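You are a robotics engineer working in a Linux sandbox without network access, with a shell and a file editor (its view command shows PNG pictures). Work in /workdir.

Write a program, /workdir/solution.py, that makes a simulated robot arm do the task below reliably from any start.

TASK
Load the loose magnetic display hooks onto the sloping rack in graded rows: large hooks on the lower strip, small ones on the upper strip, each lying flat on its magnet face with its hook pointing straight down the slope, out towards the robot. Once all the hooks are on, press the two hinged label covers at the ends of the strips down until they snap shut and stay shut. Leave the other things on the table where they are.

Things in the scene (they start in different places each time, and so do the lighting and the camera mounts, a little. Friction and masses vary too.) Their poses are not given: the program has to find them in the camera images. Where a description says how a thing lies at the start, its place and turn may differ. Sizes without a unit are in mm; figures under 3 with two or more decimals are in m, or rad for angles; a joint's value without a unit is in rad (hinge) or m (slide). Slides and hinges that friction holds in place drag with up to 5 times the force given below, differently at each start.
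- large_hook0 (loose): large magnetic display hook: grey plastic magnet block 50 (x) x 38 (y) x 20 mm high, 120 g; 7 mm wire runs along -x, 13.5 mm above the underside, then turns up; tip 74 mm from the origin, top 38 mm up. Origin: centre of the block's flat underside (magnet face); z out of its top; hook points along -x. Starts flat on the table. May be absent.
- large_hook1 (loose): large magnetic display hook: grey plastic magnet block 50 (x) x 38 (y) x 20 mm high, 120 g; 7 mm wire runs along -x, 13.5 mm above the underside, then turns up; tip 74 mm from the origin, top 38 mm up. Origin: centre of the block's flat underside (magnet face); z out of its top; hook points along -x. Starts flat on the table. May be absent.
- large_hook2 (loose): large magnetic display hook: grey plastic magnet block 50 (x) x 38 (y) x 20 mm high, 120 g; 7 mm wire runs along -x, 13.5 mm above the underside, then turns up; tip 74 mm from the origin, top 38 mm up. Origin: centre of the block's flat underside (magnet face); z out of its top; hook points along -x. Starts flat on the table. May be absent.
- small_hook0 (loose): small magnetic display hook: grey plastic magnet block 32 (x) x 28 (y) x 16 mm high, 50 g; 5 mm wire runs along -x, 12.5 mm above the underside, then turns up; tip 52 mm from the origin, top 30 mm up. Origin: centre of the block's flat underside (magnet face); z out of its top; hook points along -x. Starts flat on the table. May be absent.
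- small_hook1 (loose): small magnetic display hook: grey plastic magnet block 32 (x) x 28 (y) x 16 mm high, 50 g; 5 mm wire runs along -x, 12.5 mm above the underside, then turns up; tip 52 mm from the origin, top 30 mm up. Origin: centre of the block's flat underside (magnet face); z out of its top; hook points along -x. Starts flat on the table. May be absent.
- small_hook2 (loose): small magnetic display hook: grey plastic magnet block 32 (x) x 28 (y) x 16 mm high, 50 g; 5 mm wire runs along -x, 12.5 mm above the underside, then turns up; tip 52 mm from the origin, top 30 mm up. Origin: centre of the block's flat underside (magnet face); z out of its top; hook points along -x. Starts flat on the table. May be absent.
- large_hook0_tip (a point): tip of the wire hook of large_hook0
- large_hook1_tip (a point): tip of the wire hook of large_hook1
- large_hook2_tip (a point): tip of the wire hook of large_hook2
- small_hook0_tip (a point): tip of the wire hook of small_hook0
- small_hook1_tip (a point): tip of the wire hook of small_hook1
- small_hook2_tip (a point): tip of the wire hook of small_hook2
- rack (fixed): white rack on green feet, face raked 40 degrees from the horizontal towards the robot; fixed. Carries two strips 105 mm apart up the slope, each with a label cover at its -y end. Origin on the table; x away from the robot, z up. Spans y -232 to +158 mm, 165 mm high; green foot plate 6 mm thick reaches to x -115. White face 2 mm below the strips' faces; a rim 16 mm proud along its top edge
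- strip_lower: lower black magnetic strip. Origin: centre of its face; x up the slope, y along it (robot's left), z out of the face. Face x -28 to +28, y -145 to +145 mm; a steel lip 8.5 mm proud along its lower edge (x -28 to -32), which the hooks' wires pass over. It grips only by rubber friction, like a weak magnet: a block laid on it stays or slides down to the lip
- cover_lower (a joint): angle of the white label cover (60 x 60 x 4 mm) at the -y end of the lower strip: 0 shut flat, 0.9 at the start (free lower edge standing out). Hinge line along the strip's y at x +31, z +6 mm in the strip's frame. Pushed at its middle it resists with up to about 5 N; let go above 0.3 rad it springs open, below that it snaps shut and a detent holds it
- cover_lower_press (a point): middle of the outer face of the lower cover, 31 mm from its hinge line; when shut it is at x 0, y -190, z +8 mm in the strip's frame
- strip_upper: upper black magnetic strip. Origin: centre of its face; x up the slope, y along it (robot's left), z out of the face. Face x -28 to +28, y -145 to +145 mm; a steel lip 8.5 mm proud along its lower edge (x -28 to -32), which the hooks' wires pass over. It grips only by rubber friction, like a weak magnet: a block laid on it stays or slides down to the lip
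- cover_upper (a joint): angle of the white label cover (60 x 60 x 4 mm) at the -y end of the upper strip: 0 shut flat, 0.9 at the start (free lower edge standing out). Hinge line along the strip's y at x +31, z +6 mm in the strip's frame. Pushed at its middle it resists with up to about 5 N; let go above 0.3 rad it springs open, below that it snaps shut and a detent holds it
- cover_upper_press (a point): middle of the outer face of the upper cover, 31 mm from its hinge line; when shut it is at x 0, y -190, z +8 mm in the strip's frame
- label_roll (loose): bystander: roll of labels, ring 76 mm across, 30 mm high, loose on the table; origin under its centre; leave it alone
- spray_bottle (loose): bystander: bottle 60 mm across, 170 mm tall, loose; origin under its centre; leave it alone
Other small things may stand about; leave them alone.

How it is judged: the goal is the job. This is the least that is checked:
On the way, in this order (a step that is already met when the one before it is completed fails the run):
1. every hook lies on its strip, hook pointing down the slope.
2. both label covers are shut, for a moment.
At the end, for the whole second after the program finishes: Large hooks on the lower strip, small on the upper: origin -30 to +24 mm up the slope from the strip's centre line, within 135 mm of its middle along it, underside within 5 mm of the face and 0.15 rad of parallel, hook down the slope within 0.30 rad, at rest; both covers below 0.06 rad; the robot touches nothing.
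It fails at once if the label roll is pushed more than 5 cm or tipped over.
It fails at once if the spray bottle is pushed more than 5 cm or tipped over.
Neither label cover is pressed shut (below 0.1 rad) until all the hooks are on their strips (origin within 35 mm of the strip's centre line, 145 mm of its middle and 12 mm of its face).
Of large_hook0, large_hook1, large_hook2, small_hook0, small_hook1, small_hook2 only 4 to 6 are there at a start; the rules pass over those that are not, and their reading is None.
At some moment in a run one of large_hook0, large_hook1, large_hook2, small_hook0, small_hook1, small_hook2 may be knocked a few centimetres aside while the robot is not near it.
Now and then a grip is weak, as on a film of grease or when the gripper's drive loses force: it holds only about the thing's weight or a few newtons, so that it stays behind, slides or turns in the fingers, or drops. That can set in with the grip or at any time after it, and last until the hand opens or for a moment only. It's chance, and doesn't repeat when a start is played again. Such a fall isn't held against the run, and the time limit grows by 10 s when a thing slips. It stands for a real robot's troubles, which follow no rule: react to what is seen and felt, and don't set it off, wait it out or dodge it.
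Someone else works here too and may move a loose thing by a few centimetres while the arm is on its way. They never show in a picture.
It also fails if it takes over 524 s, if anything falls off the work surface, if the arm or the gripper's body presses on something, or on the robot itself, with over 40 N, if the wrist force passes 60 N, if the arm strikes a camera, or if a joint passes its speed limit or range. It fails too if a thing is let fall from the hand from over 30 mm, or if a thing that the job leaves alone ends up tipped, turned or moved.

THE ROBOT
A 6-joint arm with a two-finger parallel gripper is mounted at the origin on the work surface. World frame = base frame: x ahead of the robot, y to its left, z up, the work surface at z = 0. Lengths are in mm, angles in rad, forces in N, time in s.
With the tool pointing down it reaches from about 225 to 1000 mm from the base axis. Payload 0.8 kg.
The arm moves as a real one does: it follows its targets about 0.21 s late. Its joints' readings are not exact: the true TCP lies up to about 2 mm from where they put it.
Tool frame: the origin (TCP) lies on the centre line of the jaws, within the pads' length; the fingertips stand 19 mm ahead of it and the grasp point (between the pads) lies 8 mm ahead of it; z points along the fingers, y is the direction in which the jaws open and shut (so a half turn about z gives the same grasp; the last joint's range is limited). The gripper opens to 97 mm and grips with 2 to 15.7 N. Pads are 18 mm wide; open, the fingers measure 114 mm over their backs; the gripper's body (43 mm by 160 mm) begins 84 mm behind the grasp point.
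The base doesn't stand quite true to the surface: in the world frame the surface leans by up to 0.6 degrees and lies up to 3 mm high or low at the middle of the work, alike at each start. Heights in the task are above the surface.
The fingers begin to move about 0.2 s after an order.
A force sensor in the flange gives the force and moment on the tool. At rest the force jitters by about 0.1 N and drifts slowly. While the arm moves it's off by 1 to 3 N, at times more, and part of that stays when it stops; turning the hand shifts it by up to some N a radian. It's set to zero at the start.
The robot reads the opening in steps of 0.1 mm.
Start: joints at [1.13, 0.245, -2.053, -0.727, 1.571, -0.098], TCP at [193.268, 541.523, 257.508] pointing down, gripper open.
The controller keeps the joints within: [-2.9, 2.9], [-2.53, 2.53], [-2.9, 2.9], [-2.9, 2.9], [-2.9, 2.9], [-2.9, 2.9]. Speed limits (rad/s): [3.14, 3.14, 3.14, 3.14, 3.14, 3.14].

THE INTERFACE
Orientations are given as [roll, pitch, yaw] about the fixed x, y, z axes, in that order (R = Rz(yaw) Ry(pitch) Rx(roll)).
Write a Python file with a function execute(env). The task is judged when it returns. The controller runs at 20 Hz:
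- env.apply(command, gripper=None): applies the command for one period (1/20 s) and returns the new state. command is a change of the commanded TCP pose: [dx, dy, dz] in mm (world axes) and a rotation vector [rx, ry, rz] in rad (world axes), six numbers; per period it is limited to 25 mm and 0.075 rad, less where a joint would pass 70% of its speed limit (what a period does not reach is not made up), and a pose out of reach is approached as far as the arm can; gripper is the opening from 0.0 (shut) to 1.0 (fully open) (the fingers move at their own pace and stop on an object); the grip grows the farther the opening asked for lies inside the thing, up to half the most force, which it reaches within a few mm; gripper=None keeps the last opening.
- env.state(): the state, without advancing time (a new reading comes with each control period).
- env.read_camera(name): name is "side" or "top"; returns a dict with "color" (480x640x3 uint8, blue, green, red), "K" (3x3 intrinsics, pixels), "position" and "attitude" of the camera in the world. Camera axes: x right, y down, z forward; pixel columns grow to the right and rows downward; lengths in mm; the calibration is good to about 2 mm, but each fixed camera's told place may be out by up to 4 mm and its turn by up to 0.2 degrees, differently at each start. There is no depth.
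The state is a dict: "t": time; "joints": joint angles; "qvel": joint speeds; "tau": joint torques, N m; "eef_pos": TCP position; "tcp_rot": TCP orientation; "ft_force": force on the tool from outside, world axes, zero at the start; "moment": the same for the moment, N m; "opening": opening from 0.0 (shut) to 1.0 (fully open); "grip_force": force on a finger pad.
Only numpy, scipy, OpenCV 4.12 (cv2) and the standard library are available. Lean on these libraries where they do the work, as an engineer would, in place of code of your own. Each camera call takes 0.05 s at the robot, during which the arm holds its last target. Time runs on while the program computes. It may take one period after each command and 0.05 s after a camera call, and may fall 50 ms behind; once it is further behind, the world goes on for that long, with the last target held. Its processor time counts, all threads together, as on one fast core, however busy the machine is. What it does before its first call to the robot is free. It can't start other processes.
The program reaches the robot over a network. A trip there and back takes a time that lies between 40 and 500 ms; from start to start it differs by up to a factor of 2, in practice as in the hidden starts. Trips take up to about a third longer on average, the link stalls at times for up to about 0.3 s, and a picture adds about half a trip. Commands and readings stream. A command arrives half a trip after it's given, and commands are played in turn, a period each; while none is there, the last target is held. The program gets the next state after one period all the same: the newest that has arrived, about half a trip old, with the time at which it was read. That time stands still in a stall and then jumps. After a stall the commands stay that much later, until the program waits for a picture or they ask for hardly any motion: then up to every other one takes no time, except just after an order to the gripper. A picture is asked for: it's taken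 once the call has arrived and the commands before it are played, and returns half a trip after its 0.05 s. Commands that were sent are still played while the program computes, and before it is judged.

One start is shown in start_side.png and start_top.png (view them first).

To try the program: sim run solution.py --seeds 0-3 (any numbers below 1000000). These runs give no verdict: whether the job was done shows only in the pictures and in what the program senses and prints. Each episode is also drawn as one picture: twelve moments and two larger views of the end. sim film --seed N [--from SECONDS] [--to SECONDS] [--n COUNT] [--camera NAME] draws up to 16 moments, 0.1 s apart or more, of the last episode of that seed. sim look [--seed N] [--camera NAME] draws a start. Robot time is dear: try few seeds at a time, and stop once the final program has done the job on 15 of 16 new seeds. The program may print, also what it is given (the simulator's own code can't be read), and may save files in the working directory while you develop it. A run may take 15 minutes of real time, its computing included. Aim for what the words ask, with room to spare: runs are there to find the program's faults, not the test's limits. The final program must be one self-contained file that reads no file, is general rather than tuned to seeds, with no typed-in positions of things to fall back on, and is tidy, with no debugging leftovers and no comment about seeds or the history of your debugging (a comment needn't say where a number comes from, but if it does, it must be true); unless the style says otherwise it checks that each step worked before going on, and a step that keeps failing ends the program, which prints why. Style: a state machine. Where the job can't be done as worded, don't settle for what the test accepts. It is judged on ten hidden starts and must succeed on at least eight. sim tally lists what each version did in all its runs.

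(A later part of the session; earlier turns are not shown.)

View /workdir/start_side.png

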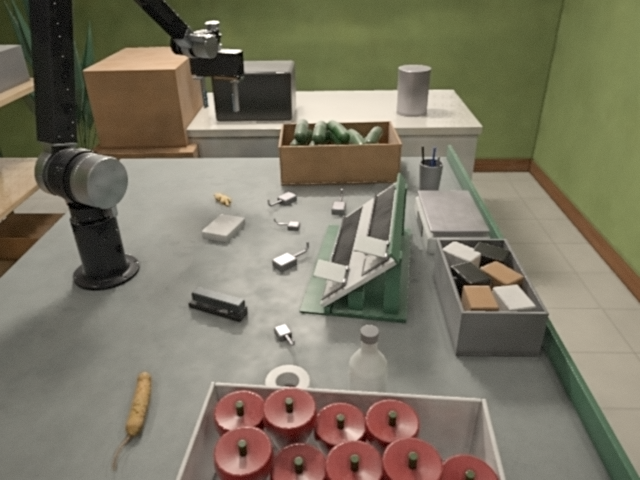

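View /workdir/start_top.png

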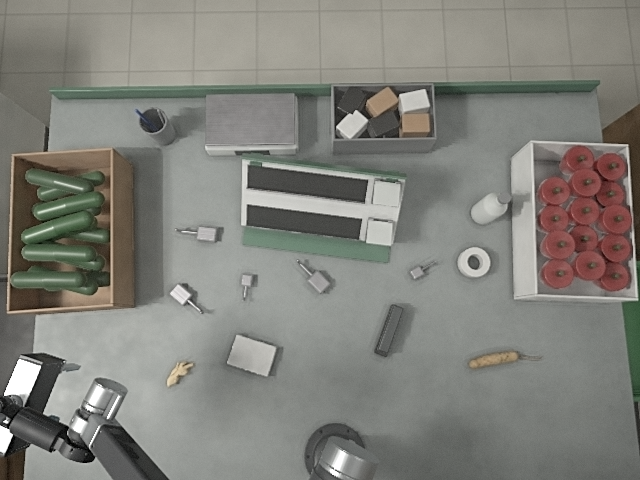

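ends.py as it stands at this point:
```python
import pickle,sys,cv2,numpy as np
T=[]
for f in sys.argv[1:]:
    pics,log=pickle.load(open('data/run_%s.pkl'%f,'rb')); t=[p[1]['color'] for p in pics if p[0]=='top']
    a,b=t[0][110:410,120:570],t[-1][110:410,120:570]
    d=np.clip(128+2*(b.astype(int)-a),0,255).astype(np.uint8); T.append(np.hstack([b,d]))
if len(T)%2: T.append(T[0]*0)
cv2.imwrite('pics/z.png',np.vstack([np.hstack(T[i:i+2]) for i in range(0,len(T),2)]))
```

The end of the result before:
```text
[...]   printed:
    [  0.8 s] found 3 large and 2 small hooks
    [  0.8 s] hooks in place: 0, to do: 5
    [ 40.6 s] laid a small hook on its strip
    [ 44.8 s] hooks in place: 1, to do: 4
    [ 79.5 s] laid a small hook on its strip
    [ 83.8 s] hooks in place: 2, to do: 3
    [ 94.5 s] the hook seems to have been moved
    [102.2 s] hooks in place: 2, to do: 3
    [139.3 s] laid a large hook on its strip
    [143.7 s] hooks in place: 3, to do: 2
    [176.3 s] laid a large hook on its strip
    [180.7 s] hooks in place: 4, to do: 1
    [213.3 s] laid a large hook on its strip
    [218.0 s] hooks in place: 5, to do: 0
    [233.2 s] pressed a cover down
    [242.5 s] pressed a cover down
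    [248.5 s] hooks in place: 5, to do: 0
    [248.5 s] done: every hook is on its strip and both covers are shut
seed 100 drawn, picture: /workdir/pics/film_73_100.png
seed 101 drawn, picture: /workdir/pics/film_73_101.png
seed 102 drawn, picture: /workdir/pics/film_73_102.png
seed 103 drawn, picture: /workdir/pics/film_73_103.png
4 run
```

```bash
cd /workdir && sed -n 618p solution.py; cat > fe.py <<'E'
import sys,glob,cv2,numpy as np,os
T=[]
for s in sys.argv[1:]:
    im=cv2.imread(max(glob.glob('pics/film_*_%s.png'%s),key=os.path.getmtime))
    a=cv2.resize(im[675+80:675+280,170:470],None,fx=2.5,fy=2.5,interpolation=cv2.INTER_CUBIC)
    b=cv2.resize(im[675+150:675+350,600+210:600+450],None,fx=2.5,fy=2.5,interpolation=cv2.INTER_CUBIC)
    cv2.putText(a,s,(5,25),0,.8,(0,255,255),2); T.append(np.hstack([a,b]))
cv2.imwrite('pics/z.png',np.vstack(T))
E
python3 fe.py 100 101 102 103
```

View /workdir/pics/z.png

```text
    return Rotation.from_rotvec(lean) * Rotation.from_euler("xyz", np.stack([np.pi + 0 * yaw, 0 * yaw, yaw], -1))
```

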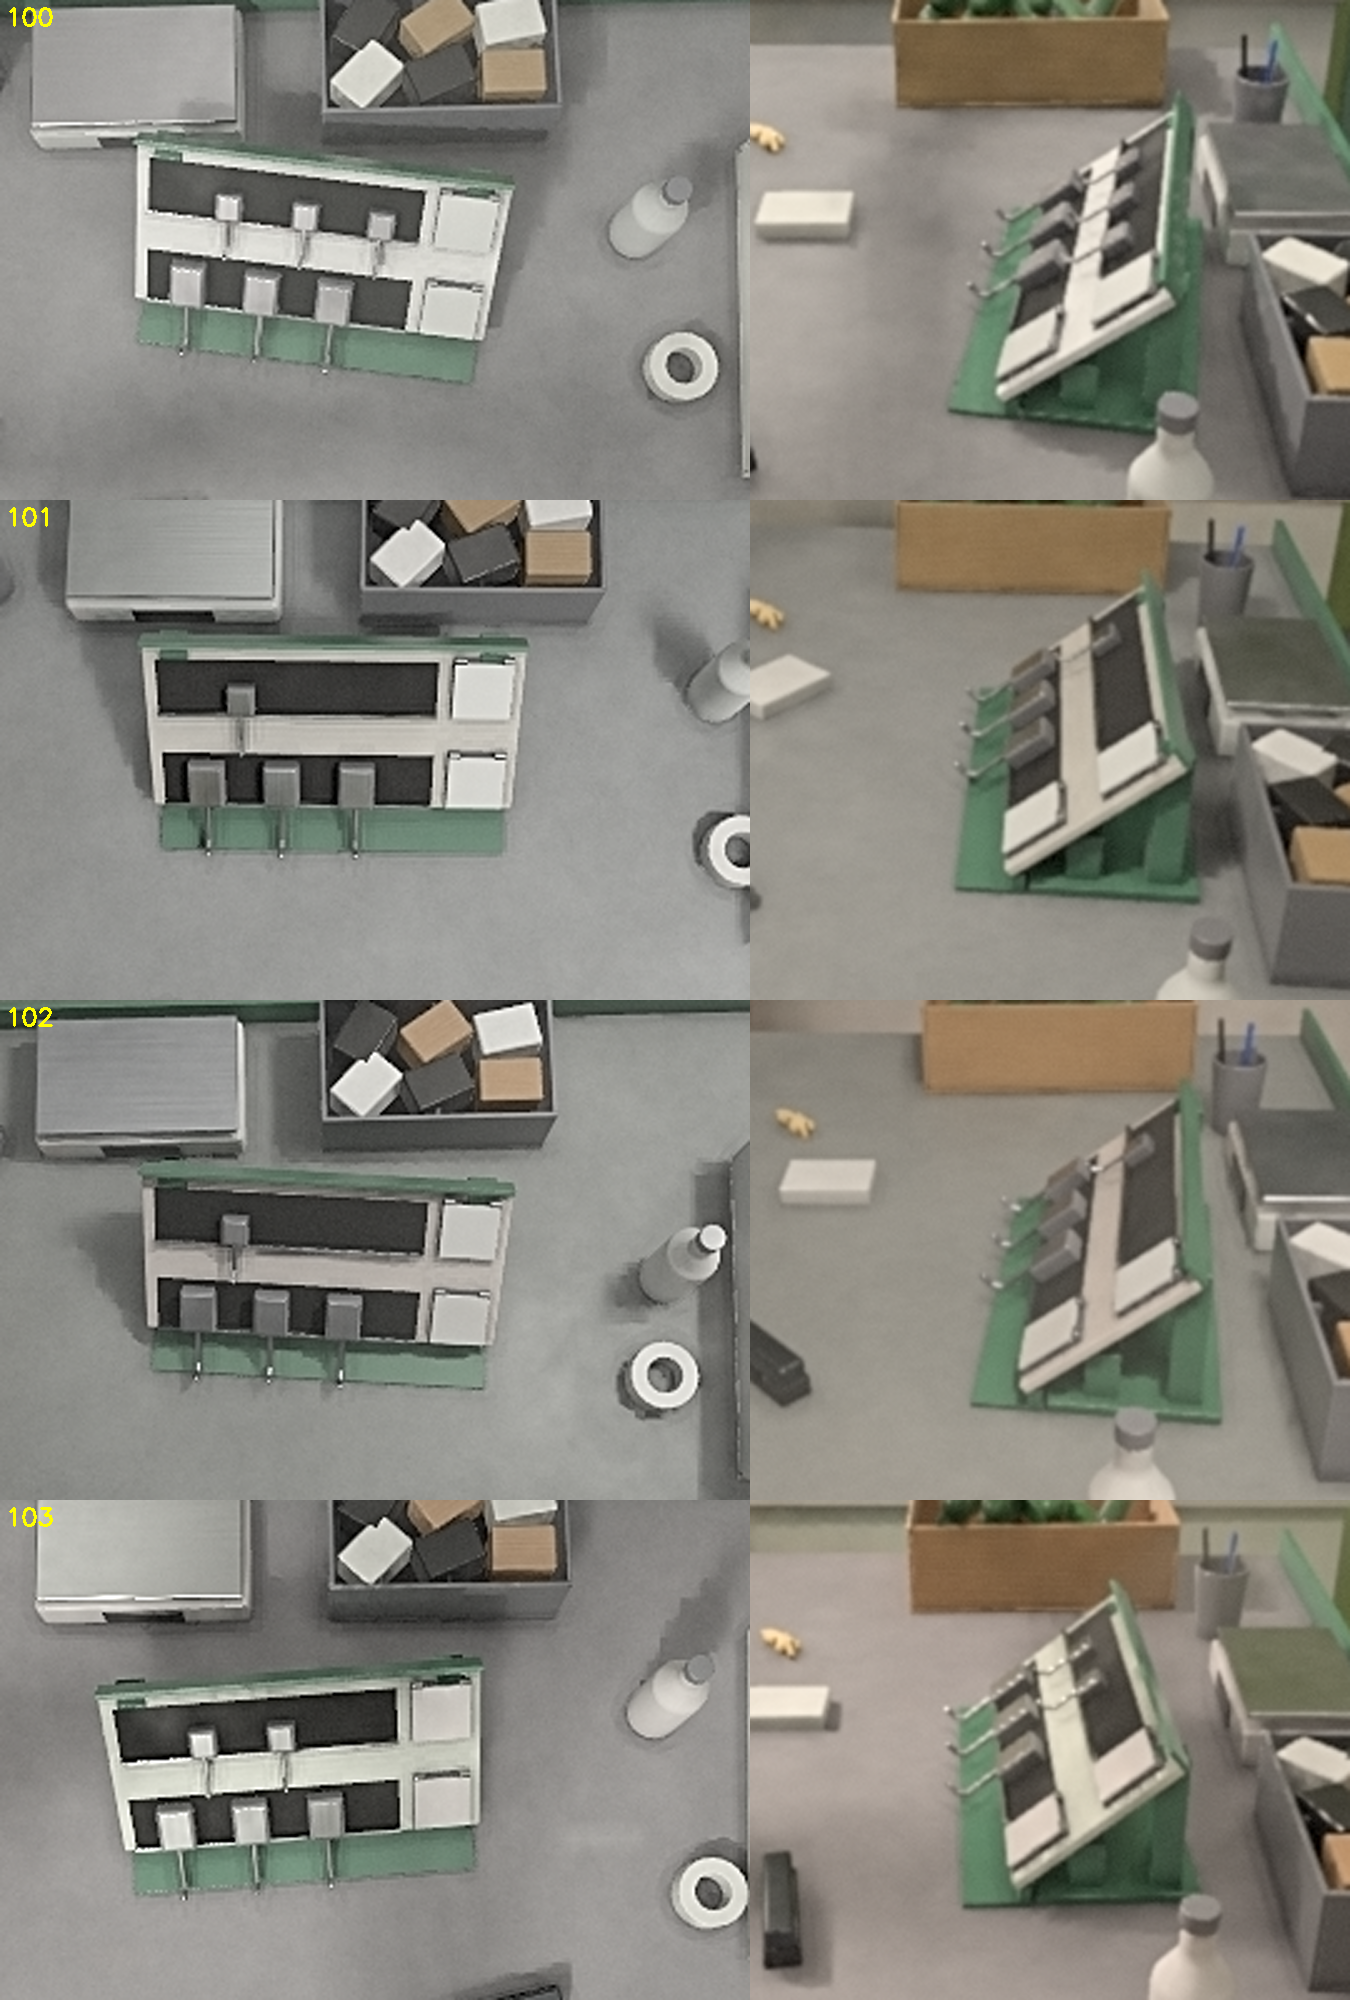

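```bash
cd /workdir && sim run solution.py --seeds 104-107 | grep -v "laid a\|hooks in place"; python3 fe.py 104 105 106 107; cat > ft.py <<'E'
import sys,glob,cv2,numpy as np,os
T=[]
for s in sys.argv[1:]:
    a=cv2.imread(max(glob.glob('pics/film_*_%s.png'%s),key=os.path.getmtime))[675+50:675+400,:600].copy()
    cv2.putText(a,s,(5,25),0,.8,(0,255,255),2); T.append(a)
cv2.imwrite('pics/z2.png',np.vstack([np.hstack(T[i:i+2]) for i in range(0,len(T),2)]))
E
python3 ft.py 100 101 102 103 104 105 106 107
```

View /workdir/pics/z.png

View /workdir/pics/z2.png

```text
seed 104: ran (231.51 s, 17.77 s of it while the program computed)
  peaks (forces smoothed over 0.04 s; joint_speed as a share of its limit): {'wrist_N': 36.63, 'joint_speed': 0.56}; upsets: ['large_hook1 knocked at 31.0 s']
  printed:
    [  1.1 s] found 1 large and 3 small hooks
    [112.3 s] a small hook had to be set down again
    [210.2 s] pressed a cover down
    [220.1 s] pressed a cover down
    [226.4 s] done: every hook is on its strip and both covers are shut
seed 105: ran (390.87 s, 25.92 s of it while the program computed)
  peaks (forces smoothed over 0.04 s; joint_speed as a share of its limit): {'wrist_N': 33.83, 'joint_speed': 0.55}; upsets: ['large_hook0 was moved 29 mm at 26.8 s', 'large_hook2 knocked at 31.1 s']
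  printed:
    [  0.9 s] found 3 large and 3 small hooks
    [257.9 s] a large hook had to be set down again
    [369.8 s] pressed a cover down
    [379.4 s] pressed a cover down
    [385.7 s] done: every hook is on its strip and both covers are shut
seed 106: ran (269.92 s, 17.47 s of it while the program computed)
  peaks (forces smoothed over 0.04 s; joint_speed as a share of its limit): {'wrist_N': 36.56, 'joint_speed': 0.56}; upsets: ['large_hook1 knocked at 48.1 s']
  printed:
    [  1.4 s] found 3 large and 2 small hooks
    [117.8 s] early contact, perhaps with the lip: trying further up the strip
    [248.1 s] pressed a cover down
    [258.2 s] pressed a cover down
    [264.7 s] done: every hook is on its strip and both covers are shut
seed 107: ran (182.11 s, 14.97 s of it while the program computed)
  peaks (forces smoothed over 0.04 s; joint_speed as a share of its limit): {'wrist_N': 29.08, 'joint_speed': 0.55}; upsets: ['small_hook0 knocked at 72.2 s']
  printed:
    [  0.9 s] found 1 large and 3 small hooks
    [162.3 s] pressed a cover down
    [171.4 s] pressed a cover down
    [177.5 s] done: every hook is on its strip and both covers are shut
seed 104 drawn, picture: /workdir/pics/film_77_104.png
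seed 105 drawn, picture: /workdir/pics/film_77_105.png
seed 106 drawn, picture: /workdir/pics/film_77_106.png
seed 107 drawn, picture: /workdir/pics/film_77_107.png
4 run
```

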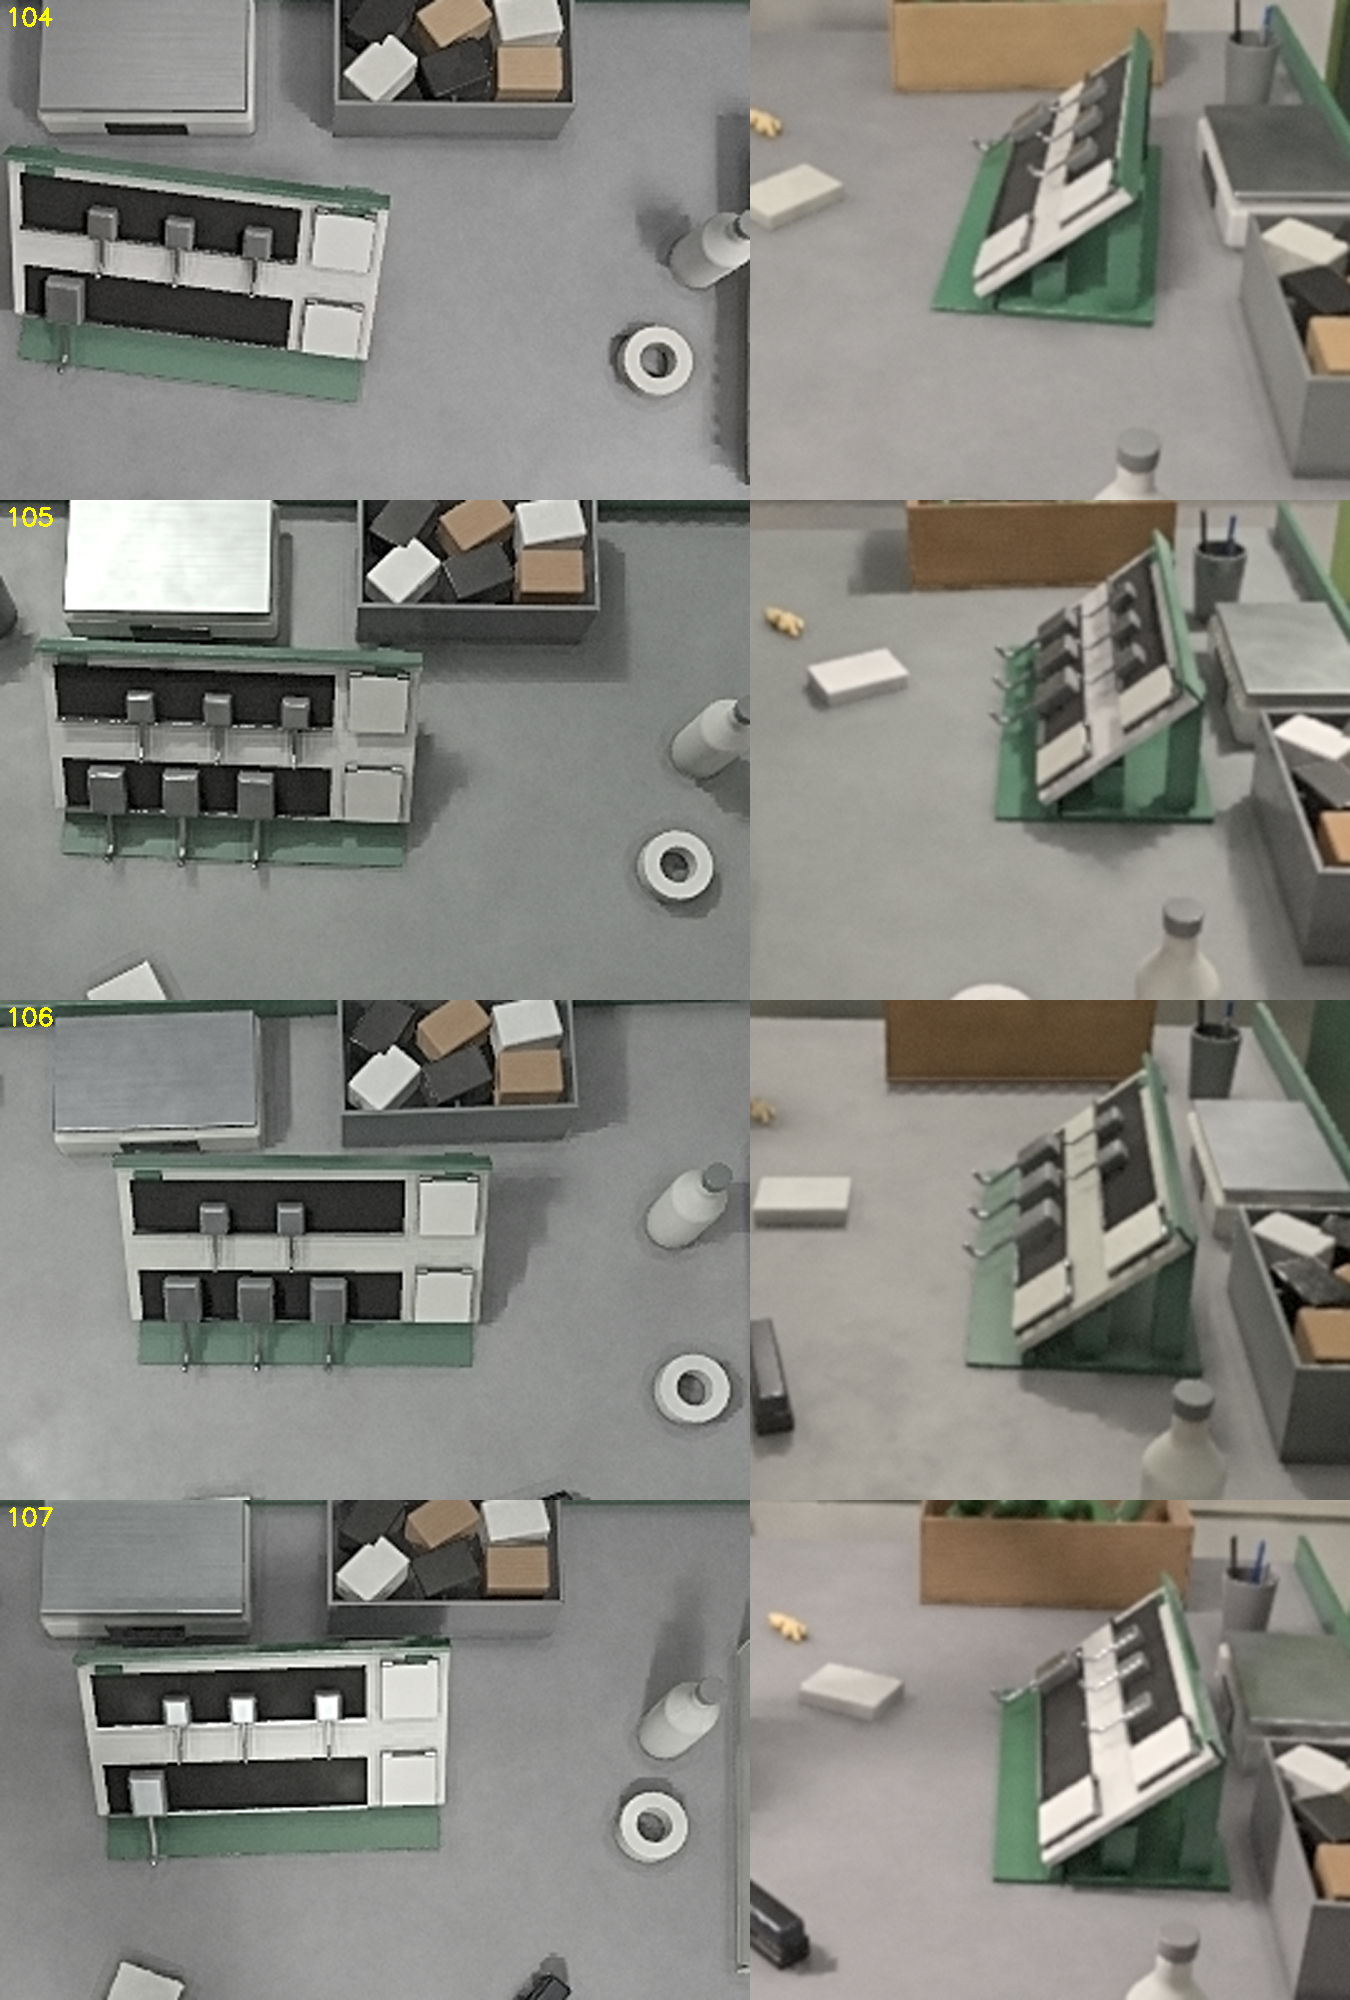

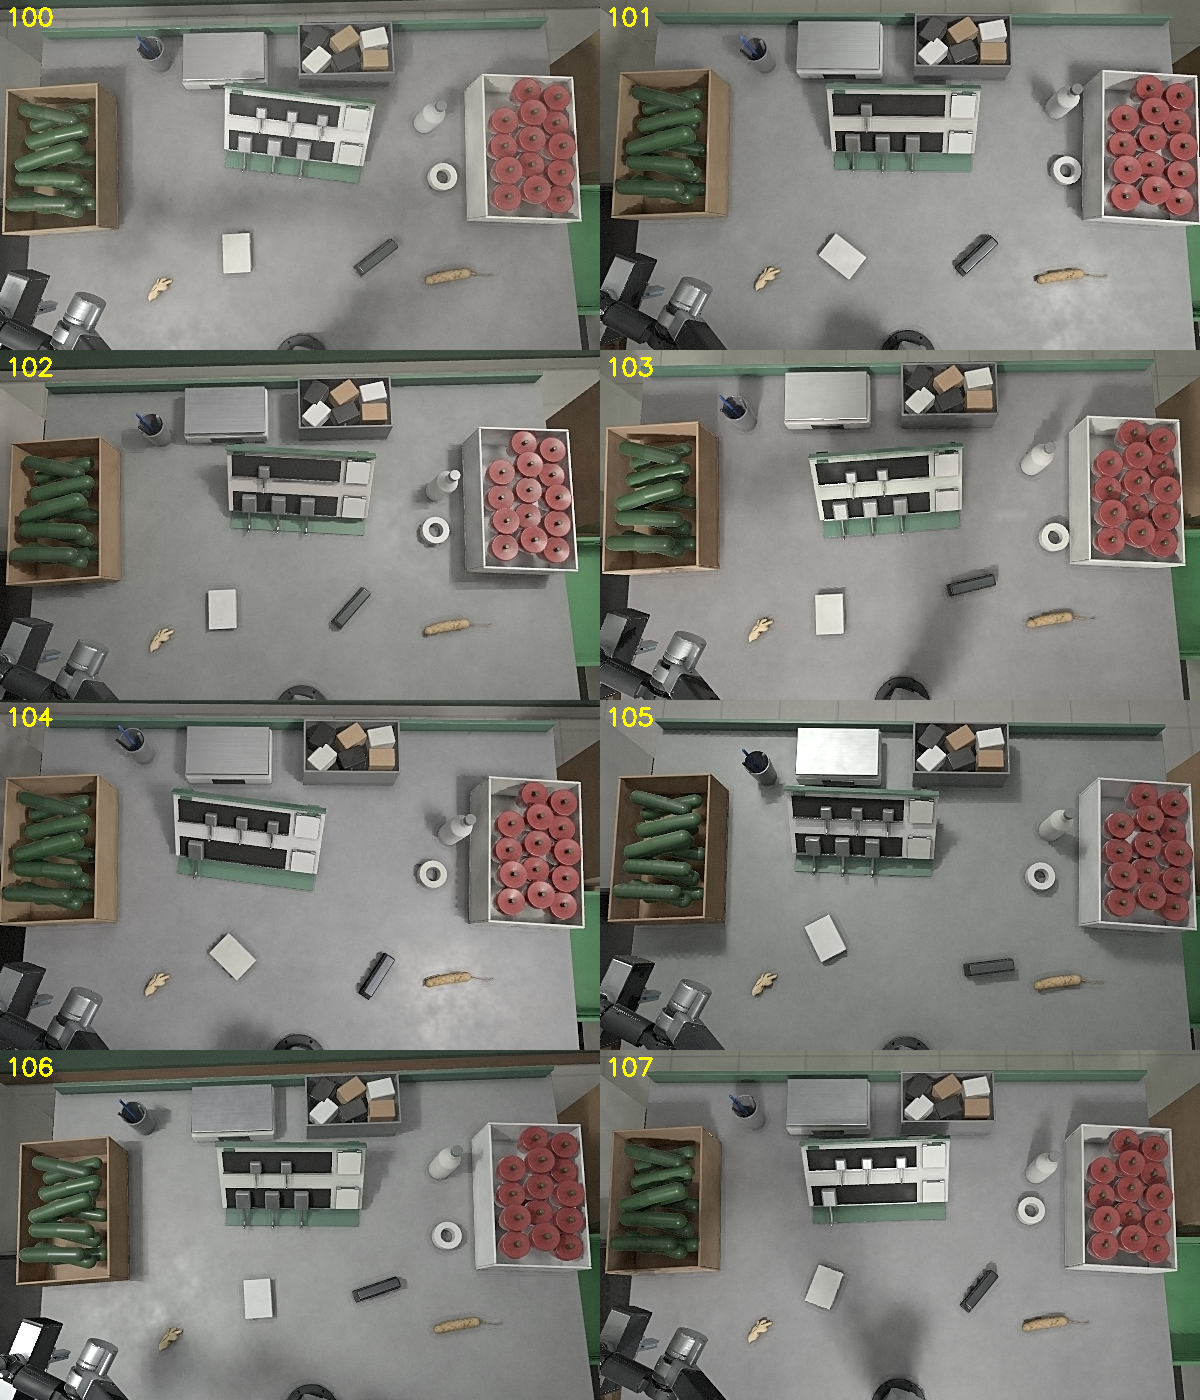

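```bash
cd /workdir && sim run solution.py --seeds 108-111 | tee r3.txt | grep -v "laid a\|hooks in place"; python3 fe.py 108 109 110 111; sim tally | tail -2
```

View /workdir/pics/z.png

```text
seed 108: ran (298.14 s, 23.39 s of it while the program computed)
  peaks (forces smoothed over 0.04 s; joint_speed as a share of its limit): {'wrist_N': 34.17, 'joint_speed': 0.59}; upsets: ['large_hook0 was moved 27 mm at 10.3 s', 'large_hook2 knocked at 71.4 s']
  printed:
    [  0.8 s] found 3 large and 3 small hooks
    [ 70.9 s] a small hook had to be set down again
    [278.2 s] pressed a cover down
    [287.1 s] pressed a cover down
    [293.2 s] done: every hook is on its strip and both covers are shut
seed 109: ran (241.62 s, 17.15 s of it while the program computed)
  peaks (forces smoothed over 0.04 s; joint_speed as a share of its limit): {'wrist_N': 34.77, 'joint_speed': 0.55}
  printed:
    [  1.3 s] found 1 large and 3 small hooks
    [ 40.4 s] a small hook had to be set down again
    [ 67.2 s] the grip is weak
    [220.9 s] pressed a cover down
    [230.4 s] pressed a cover down
    [236.6 s] done: every hook is on its strip and both covers are shut
seed 110: ran (231.28 s, 15.84 s of it while the program computed)
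  peaks (forces smoothed over 0.04 s; joint_speed as a share of its limit): {'wrist_N': 39.26, 'joint_speed': 0.58}; upsets: ['small_hook1 knocked at 52.2 s']
  printed:
    [  1.4 s] found 2 large and 2 small hooks
    [ 28.4 s] the grip is weak
    [208.8 s] pressed a cover down
    [219.4 s] pressed a cover down
    [225.7 s] done: every hook is on its strip and both covers are shut
seed 111: ran (355.74 s, 22.55 s of it while the program computed)
  peaks (forces smoothed over 0.04 s; joint_speed as a share of its limit): {'wrist_N': 38.32, 'joint_speed': 0.56}; upsets: ['large_hook0 knocked at 44.7 s']
  printed:
    [  1.6 s] found 3 large and 2 small hooks
    [ 44.0 s] a small hook had to be set down again
    [131.7 s] a small hook had to be set down again
    [332.9 s] pressed a cover down
    [343.6 s] pressed a cover down
    [350.2 s] done: every hook is on its strip and both covers are shut
seed 108 drawn, picture: /workdir/pics/film_81_108.png
seed 109 drawn, picture: /workdir/pics/film_81_109.png
seed 110 drawn, picture: /workdir/pics/film_81_110.png
seed 111 drawn, picture: /workdir/pics/film_81_111.png
4 run
version 9, t.py: 2 runs, on seeds 14-15; peak wrist force 29 N, highest fall 75 mm, largest shift of a thing to be left alone 0 mm
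version 10, solution.py as it stands: 12 runs, on seeds 100-111; peak wrist force 39 N, highest fall 9 mm, largest shift of a thing to be left alone 14 mm
```

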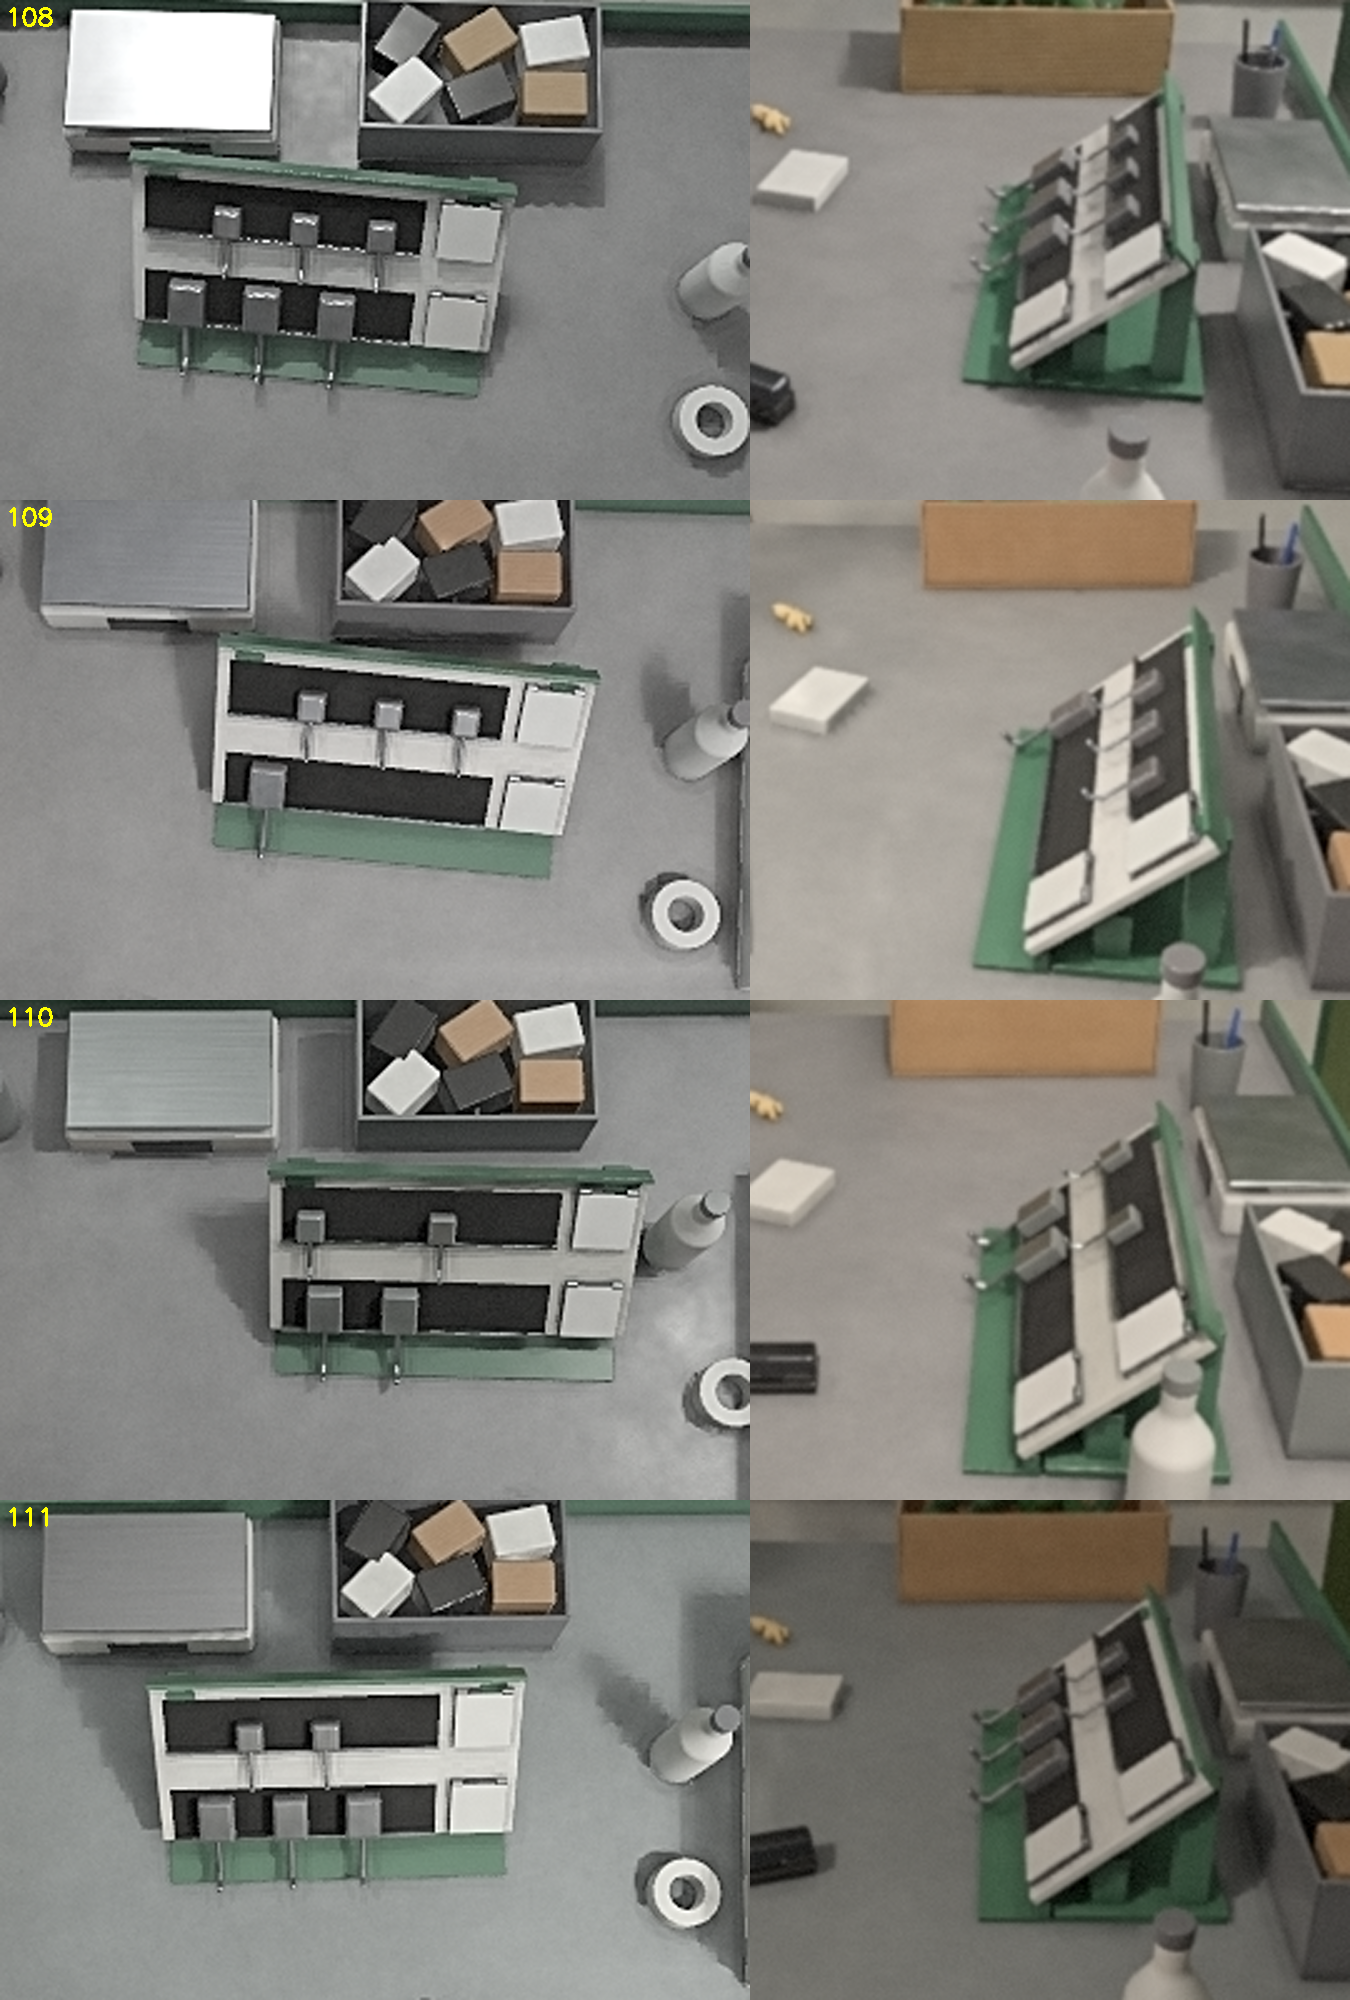

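```bash
cd /workdir && for s in 100 101 102 103 104 105 106 107 108 109 110 111; do sim film --seed $s --n 2 --camera top; done; ls -t pics | head -14; cat ends.py
```

```text
picture: /workdir/pics/part_2_100.png
picture: /workdir/pics/part_3_101.png
picture: /workdir/pics/part_4_102.png
picture: /workdir/pics/part_5_103.png
picture: /workdir/pics/part_6_104.png
picture: /workdir/pics/part_7_105.png
picture: /workdir/pics/part_8_106.png
picture: /workdir/pics/part_9_107.png
picture: /workdir/pics/part_10_108.png
picture: /workdir/pics/part_11_109.png
picture: /workdir/pics/part_12_110.png
picture: /workdir/pics/part_13_111.png
part_13_111.png
part_12_110.png
part_11_109.png
part_10_108.png
part_9_107.png
part_8_106.png
part_7_105.png
part_6_104.png
part_5_103.png
part_4_102.png
part_3_101.png
part_2_100.png
z.png
film_81_111.png
import pickle,sys,cv2,numpy as np
T=[]
for f in sys.argv[1:]:
    pics,log=pickle.load(open('data/run_%s.pkl'%f,'rb')); t=[p[1]['color'] for p in pics if p[0]=='top']
    a,b=t[0][110:410,120:570],t[-1][110:410,120:570]
    d=np.clip(128+2*(b.astype(int)-a),0,255).astype(np.uint8); T.append(np.hstack([b,d]))
if len(T)%2: T.append(T[0]*0)
cv2.imwrite('pics/z.png',np.vstack([np.hstack(T[i:i+2]) for i in range(0,len(T),2)]))
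```

```bash
cd /workdir && cat > df.py <<'E'
import sys,glob,cv2,numpy as np,os
T=[]
for s in sys.argv[1:]:
    im=cv2.imread(max(glob.glob('pics/part_*_%s.png'%s),key=os.path.getmtime)); w=im.shape[1]//2
    a,b=im[:,:w],im[:,w:2*w]
    d=np.clip(128+2*(b.astype(int)-a),0,255).astype(np.uint8); d=cv2.resize(d,(600,450))[50:400].copy()
    cv2.putText(d,s,(5,25),0,.8,(0,255,255),2); T.append(d)
print(im.shape)
while len(T)%3: T.append(T[0]*0)
cv2.imwrite('pics/z.png',np.vstack([np.hstack(T[i:i+3]) for i in range(0,len(T),3)]))
E
python3 df.py 100 101 102 103 104 105 106 107 108 109 110 111
```

View /workdir/pics/z.png

```text
(450, 1200, 3)
```

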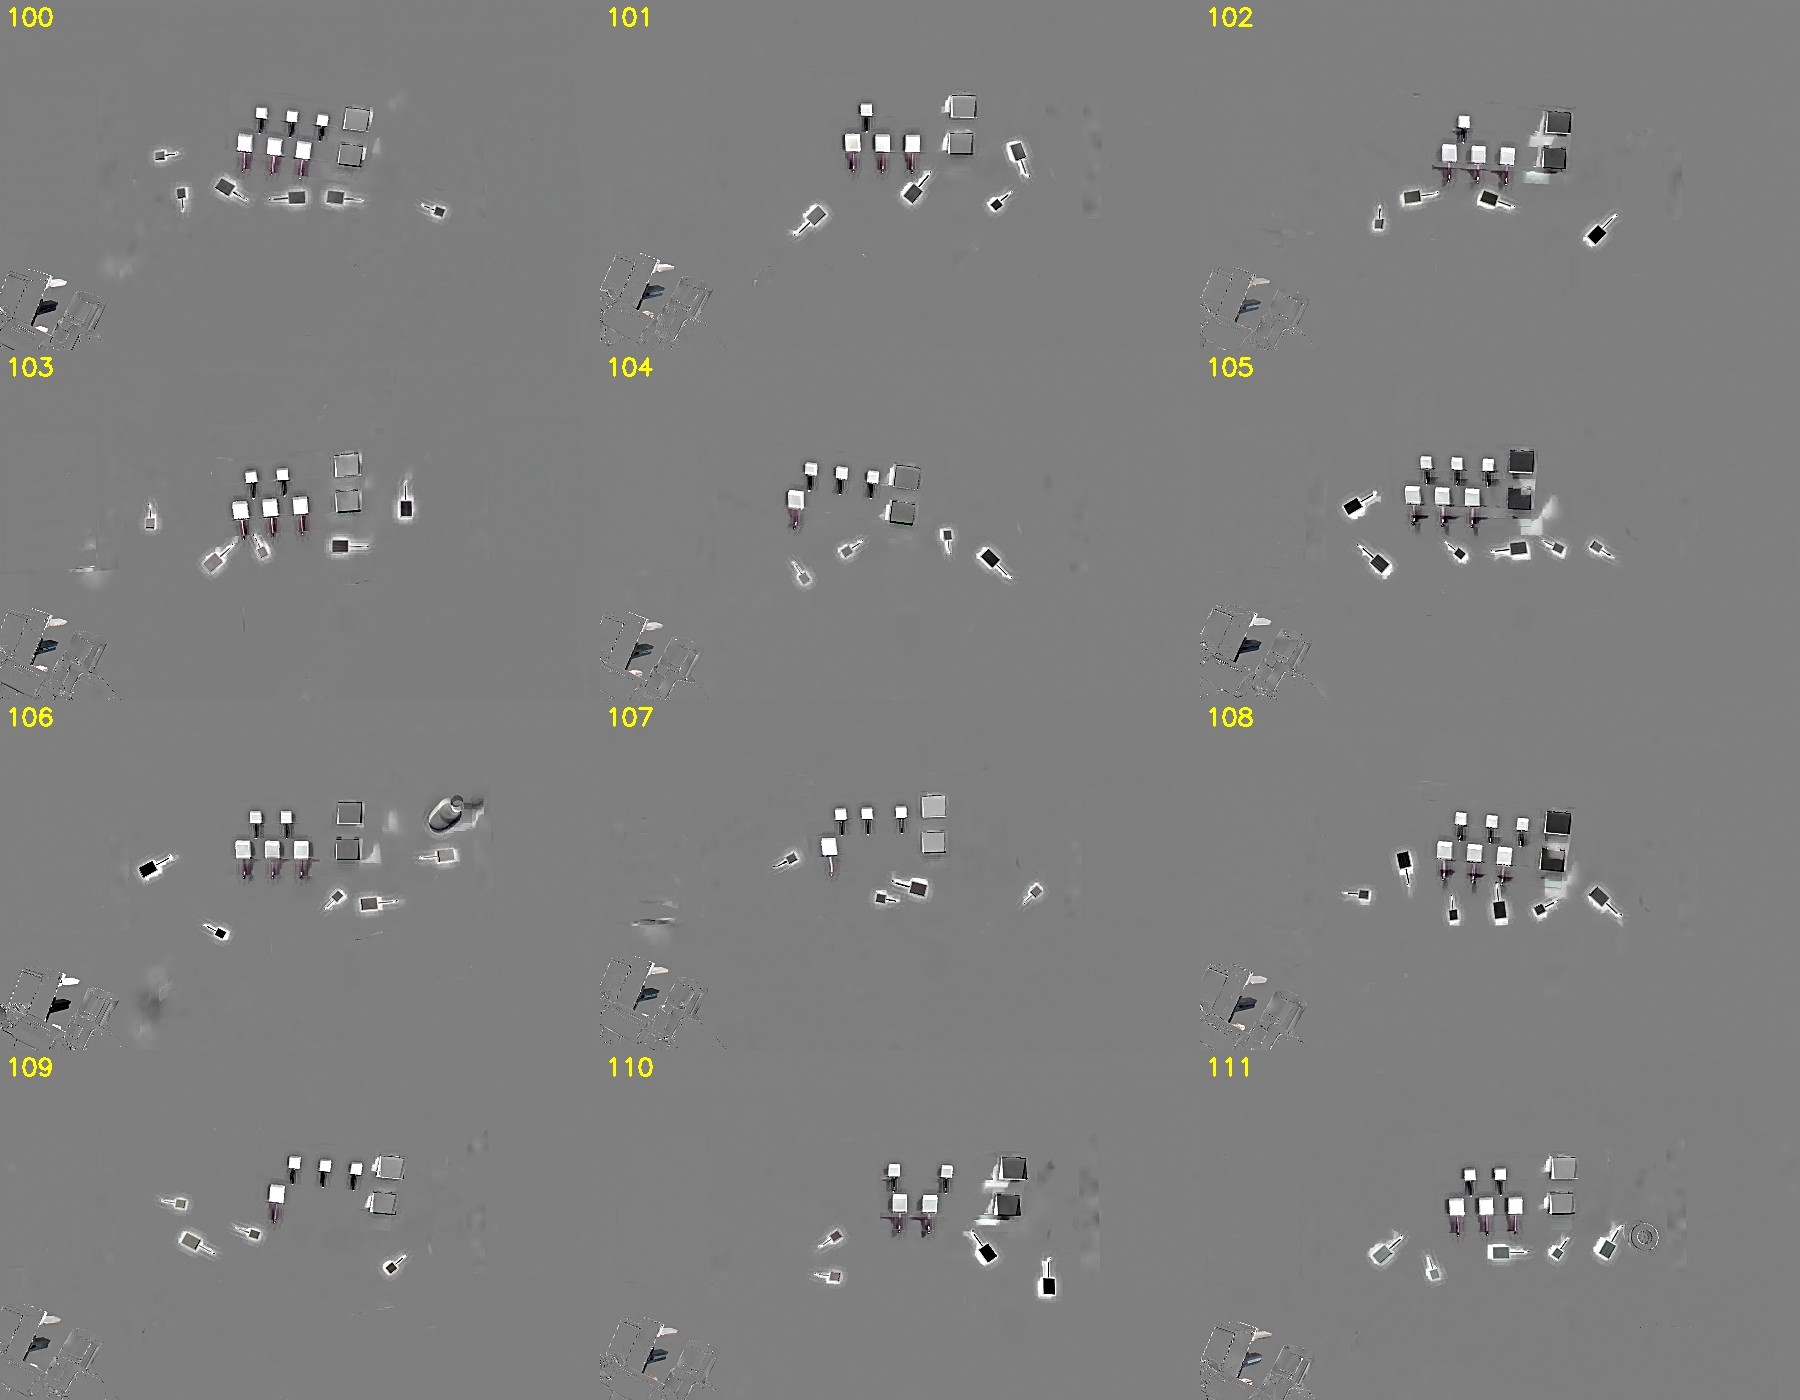

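```bash
cd /workdir && sim film --seed 106 --from 36 --to 126 --n 16 --camera top; sim film --seed 111 --from 34 --to 64 --n 6 --camera top; grep -A22 "seed 111:" r3.txt
```

View /workdir/pics/part_14_106.png

View /workdir/pics/part_15_111.png

```text
picture: /workdir/pics/part_14_106.png
picture: /workdir/pics/part_15_111.png
seed 111: ran (355.74 s, 22.55 s of it while the program computed)
  peaks (forces smoothed over 0.04 s; joint_speed as a share of its limit): {'wrist_N': 38.32, 'joint_speed': 0.56}; upsets: ['large_hook0 knocked at 44.7 s']
  printed:
    [  1.6 s] found 3 large and 2 small hooks
    [  1.6 s] hooks in place: 0, to do: 5
    [ 44.0 s] a small hook had to be set down again
    [ 48.8 s] hooks in place: 0, to do: 5
    [ 87.5 s] laid a small hook on its strip
    [ 91.9 s] hooks in place: 1, to do: 4
    [131.7 s] a small hook had to be set down again
    [135.3 s] hooks in place: 1, to do: 4
    [175.7 s] laid a small hook on its strip
    [180.2 s] hooks in place: 2, to do: 3
    [219.2 s] laid a large hook on its strip
    [223.9 s] hooks in place: 3, to do: 2
    [262.3 s] laid a large hook on its strip
    [267.1 s] hooks in place: 4, to do: 1
    [310.5 s] laid a large hook on its strip
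    [315.6 s] hooks in place: 5, to do: 0
    [332.9 s] pressed a cover down
    [343.6 s] pressed a cover down
    [350.2 s] hooks in place: 5, to do: 0
    [350.2 s] done: every hook is on its strip and both covers are shut
```

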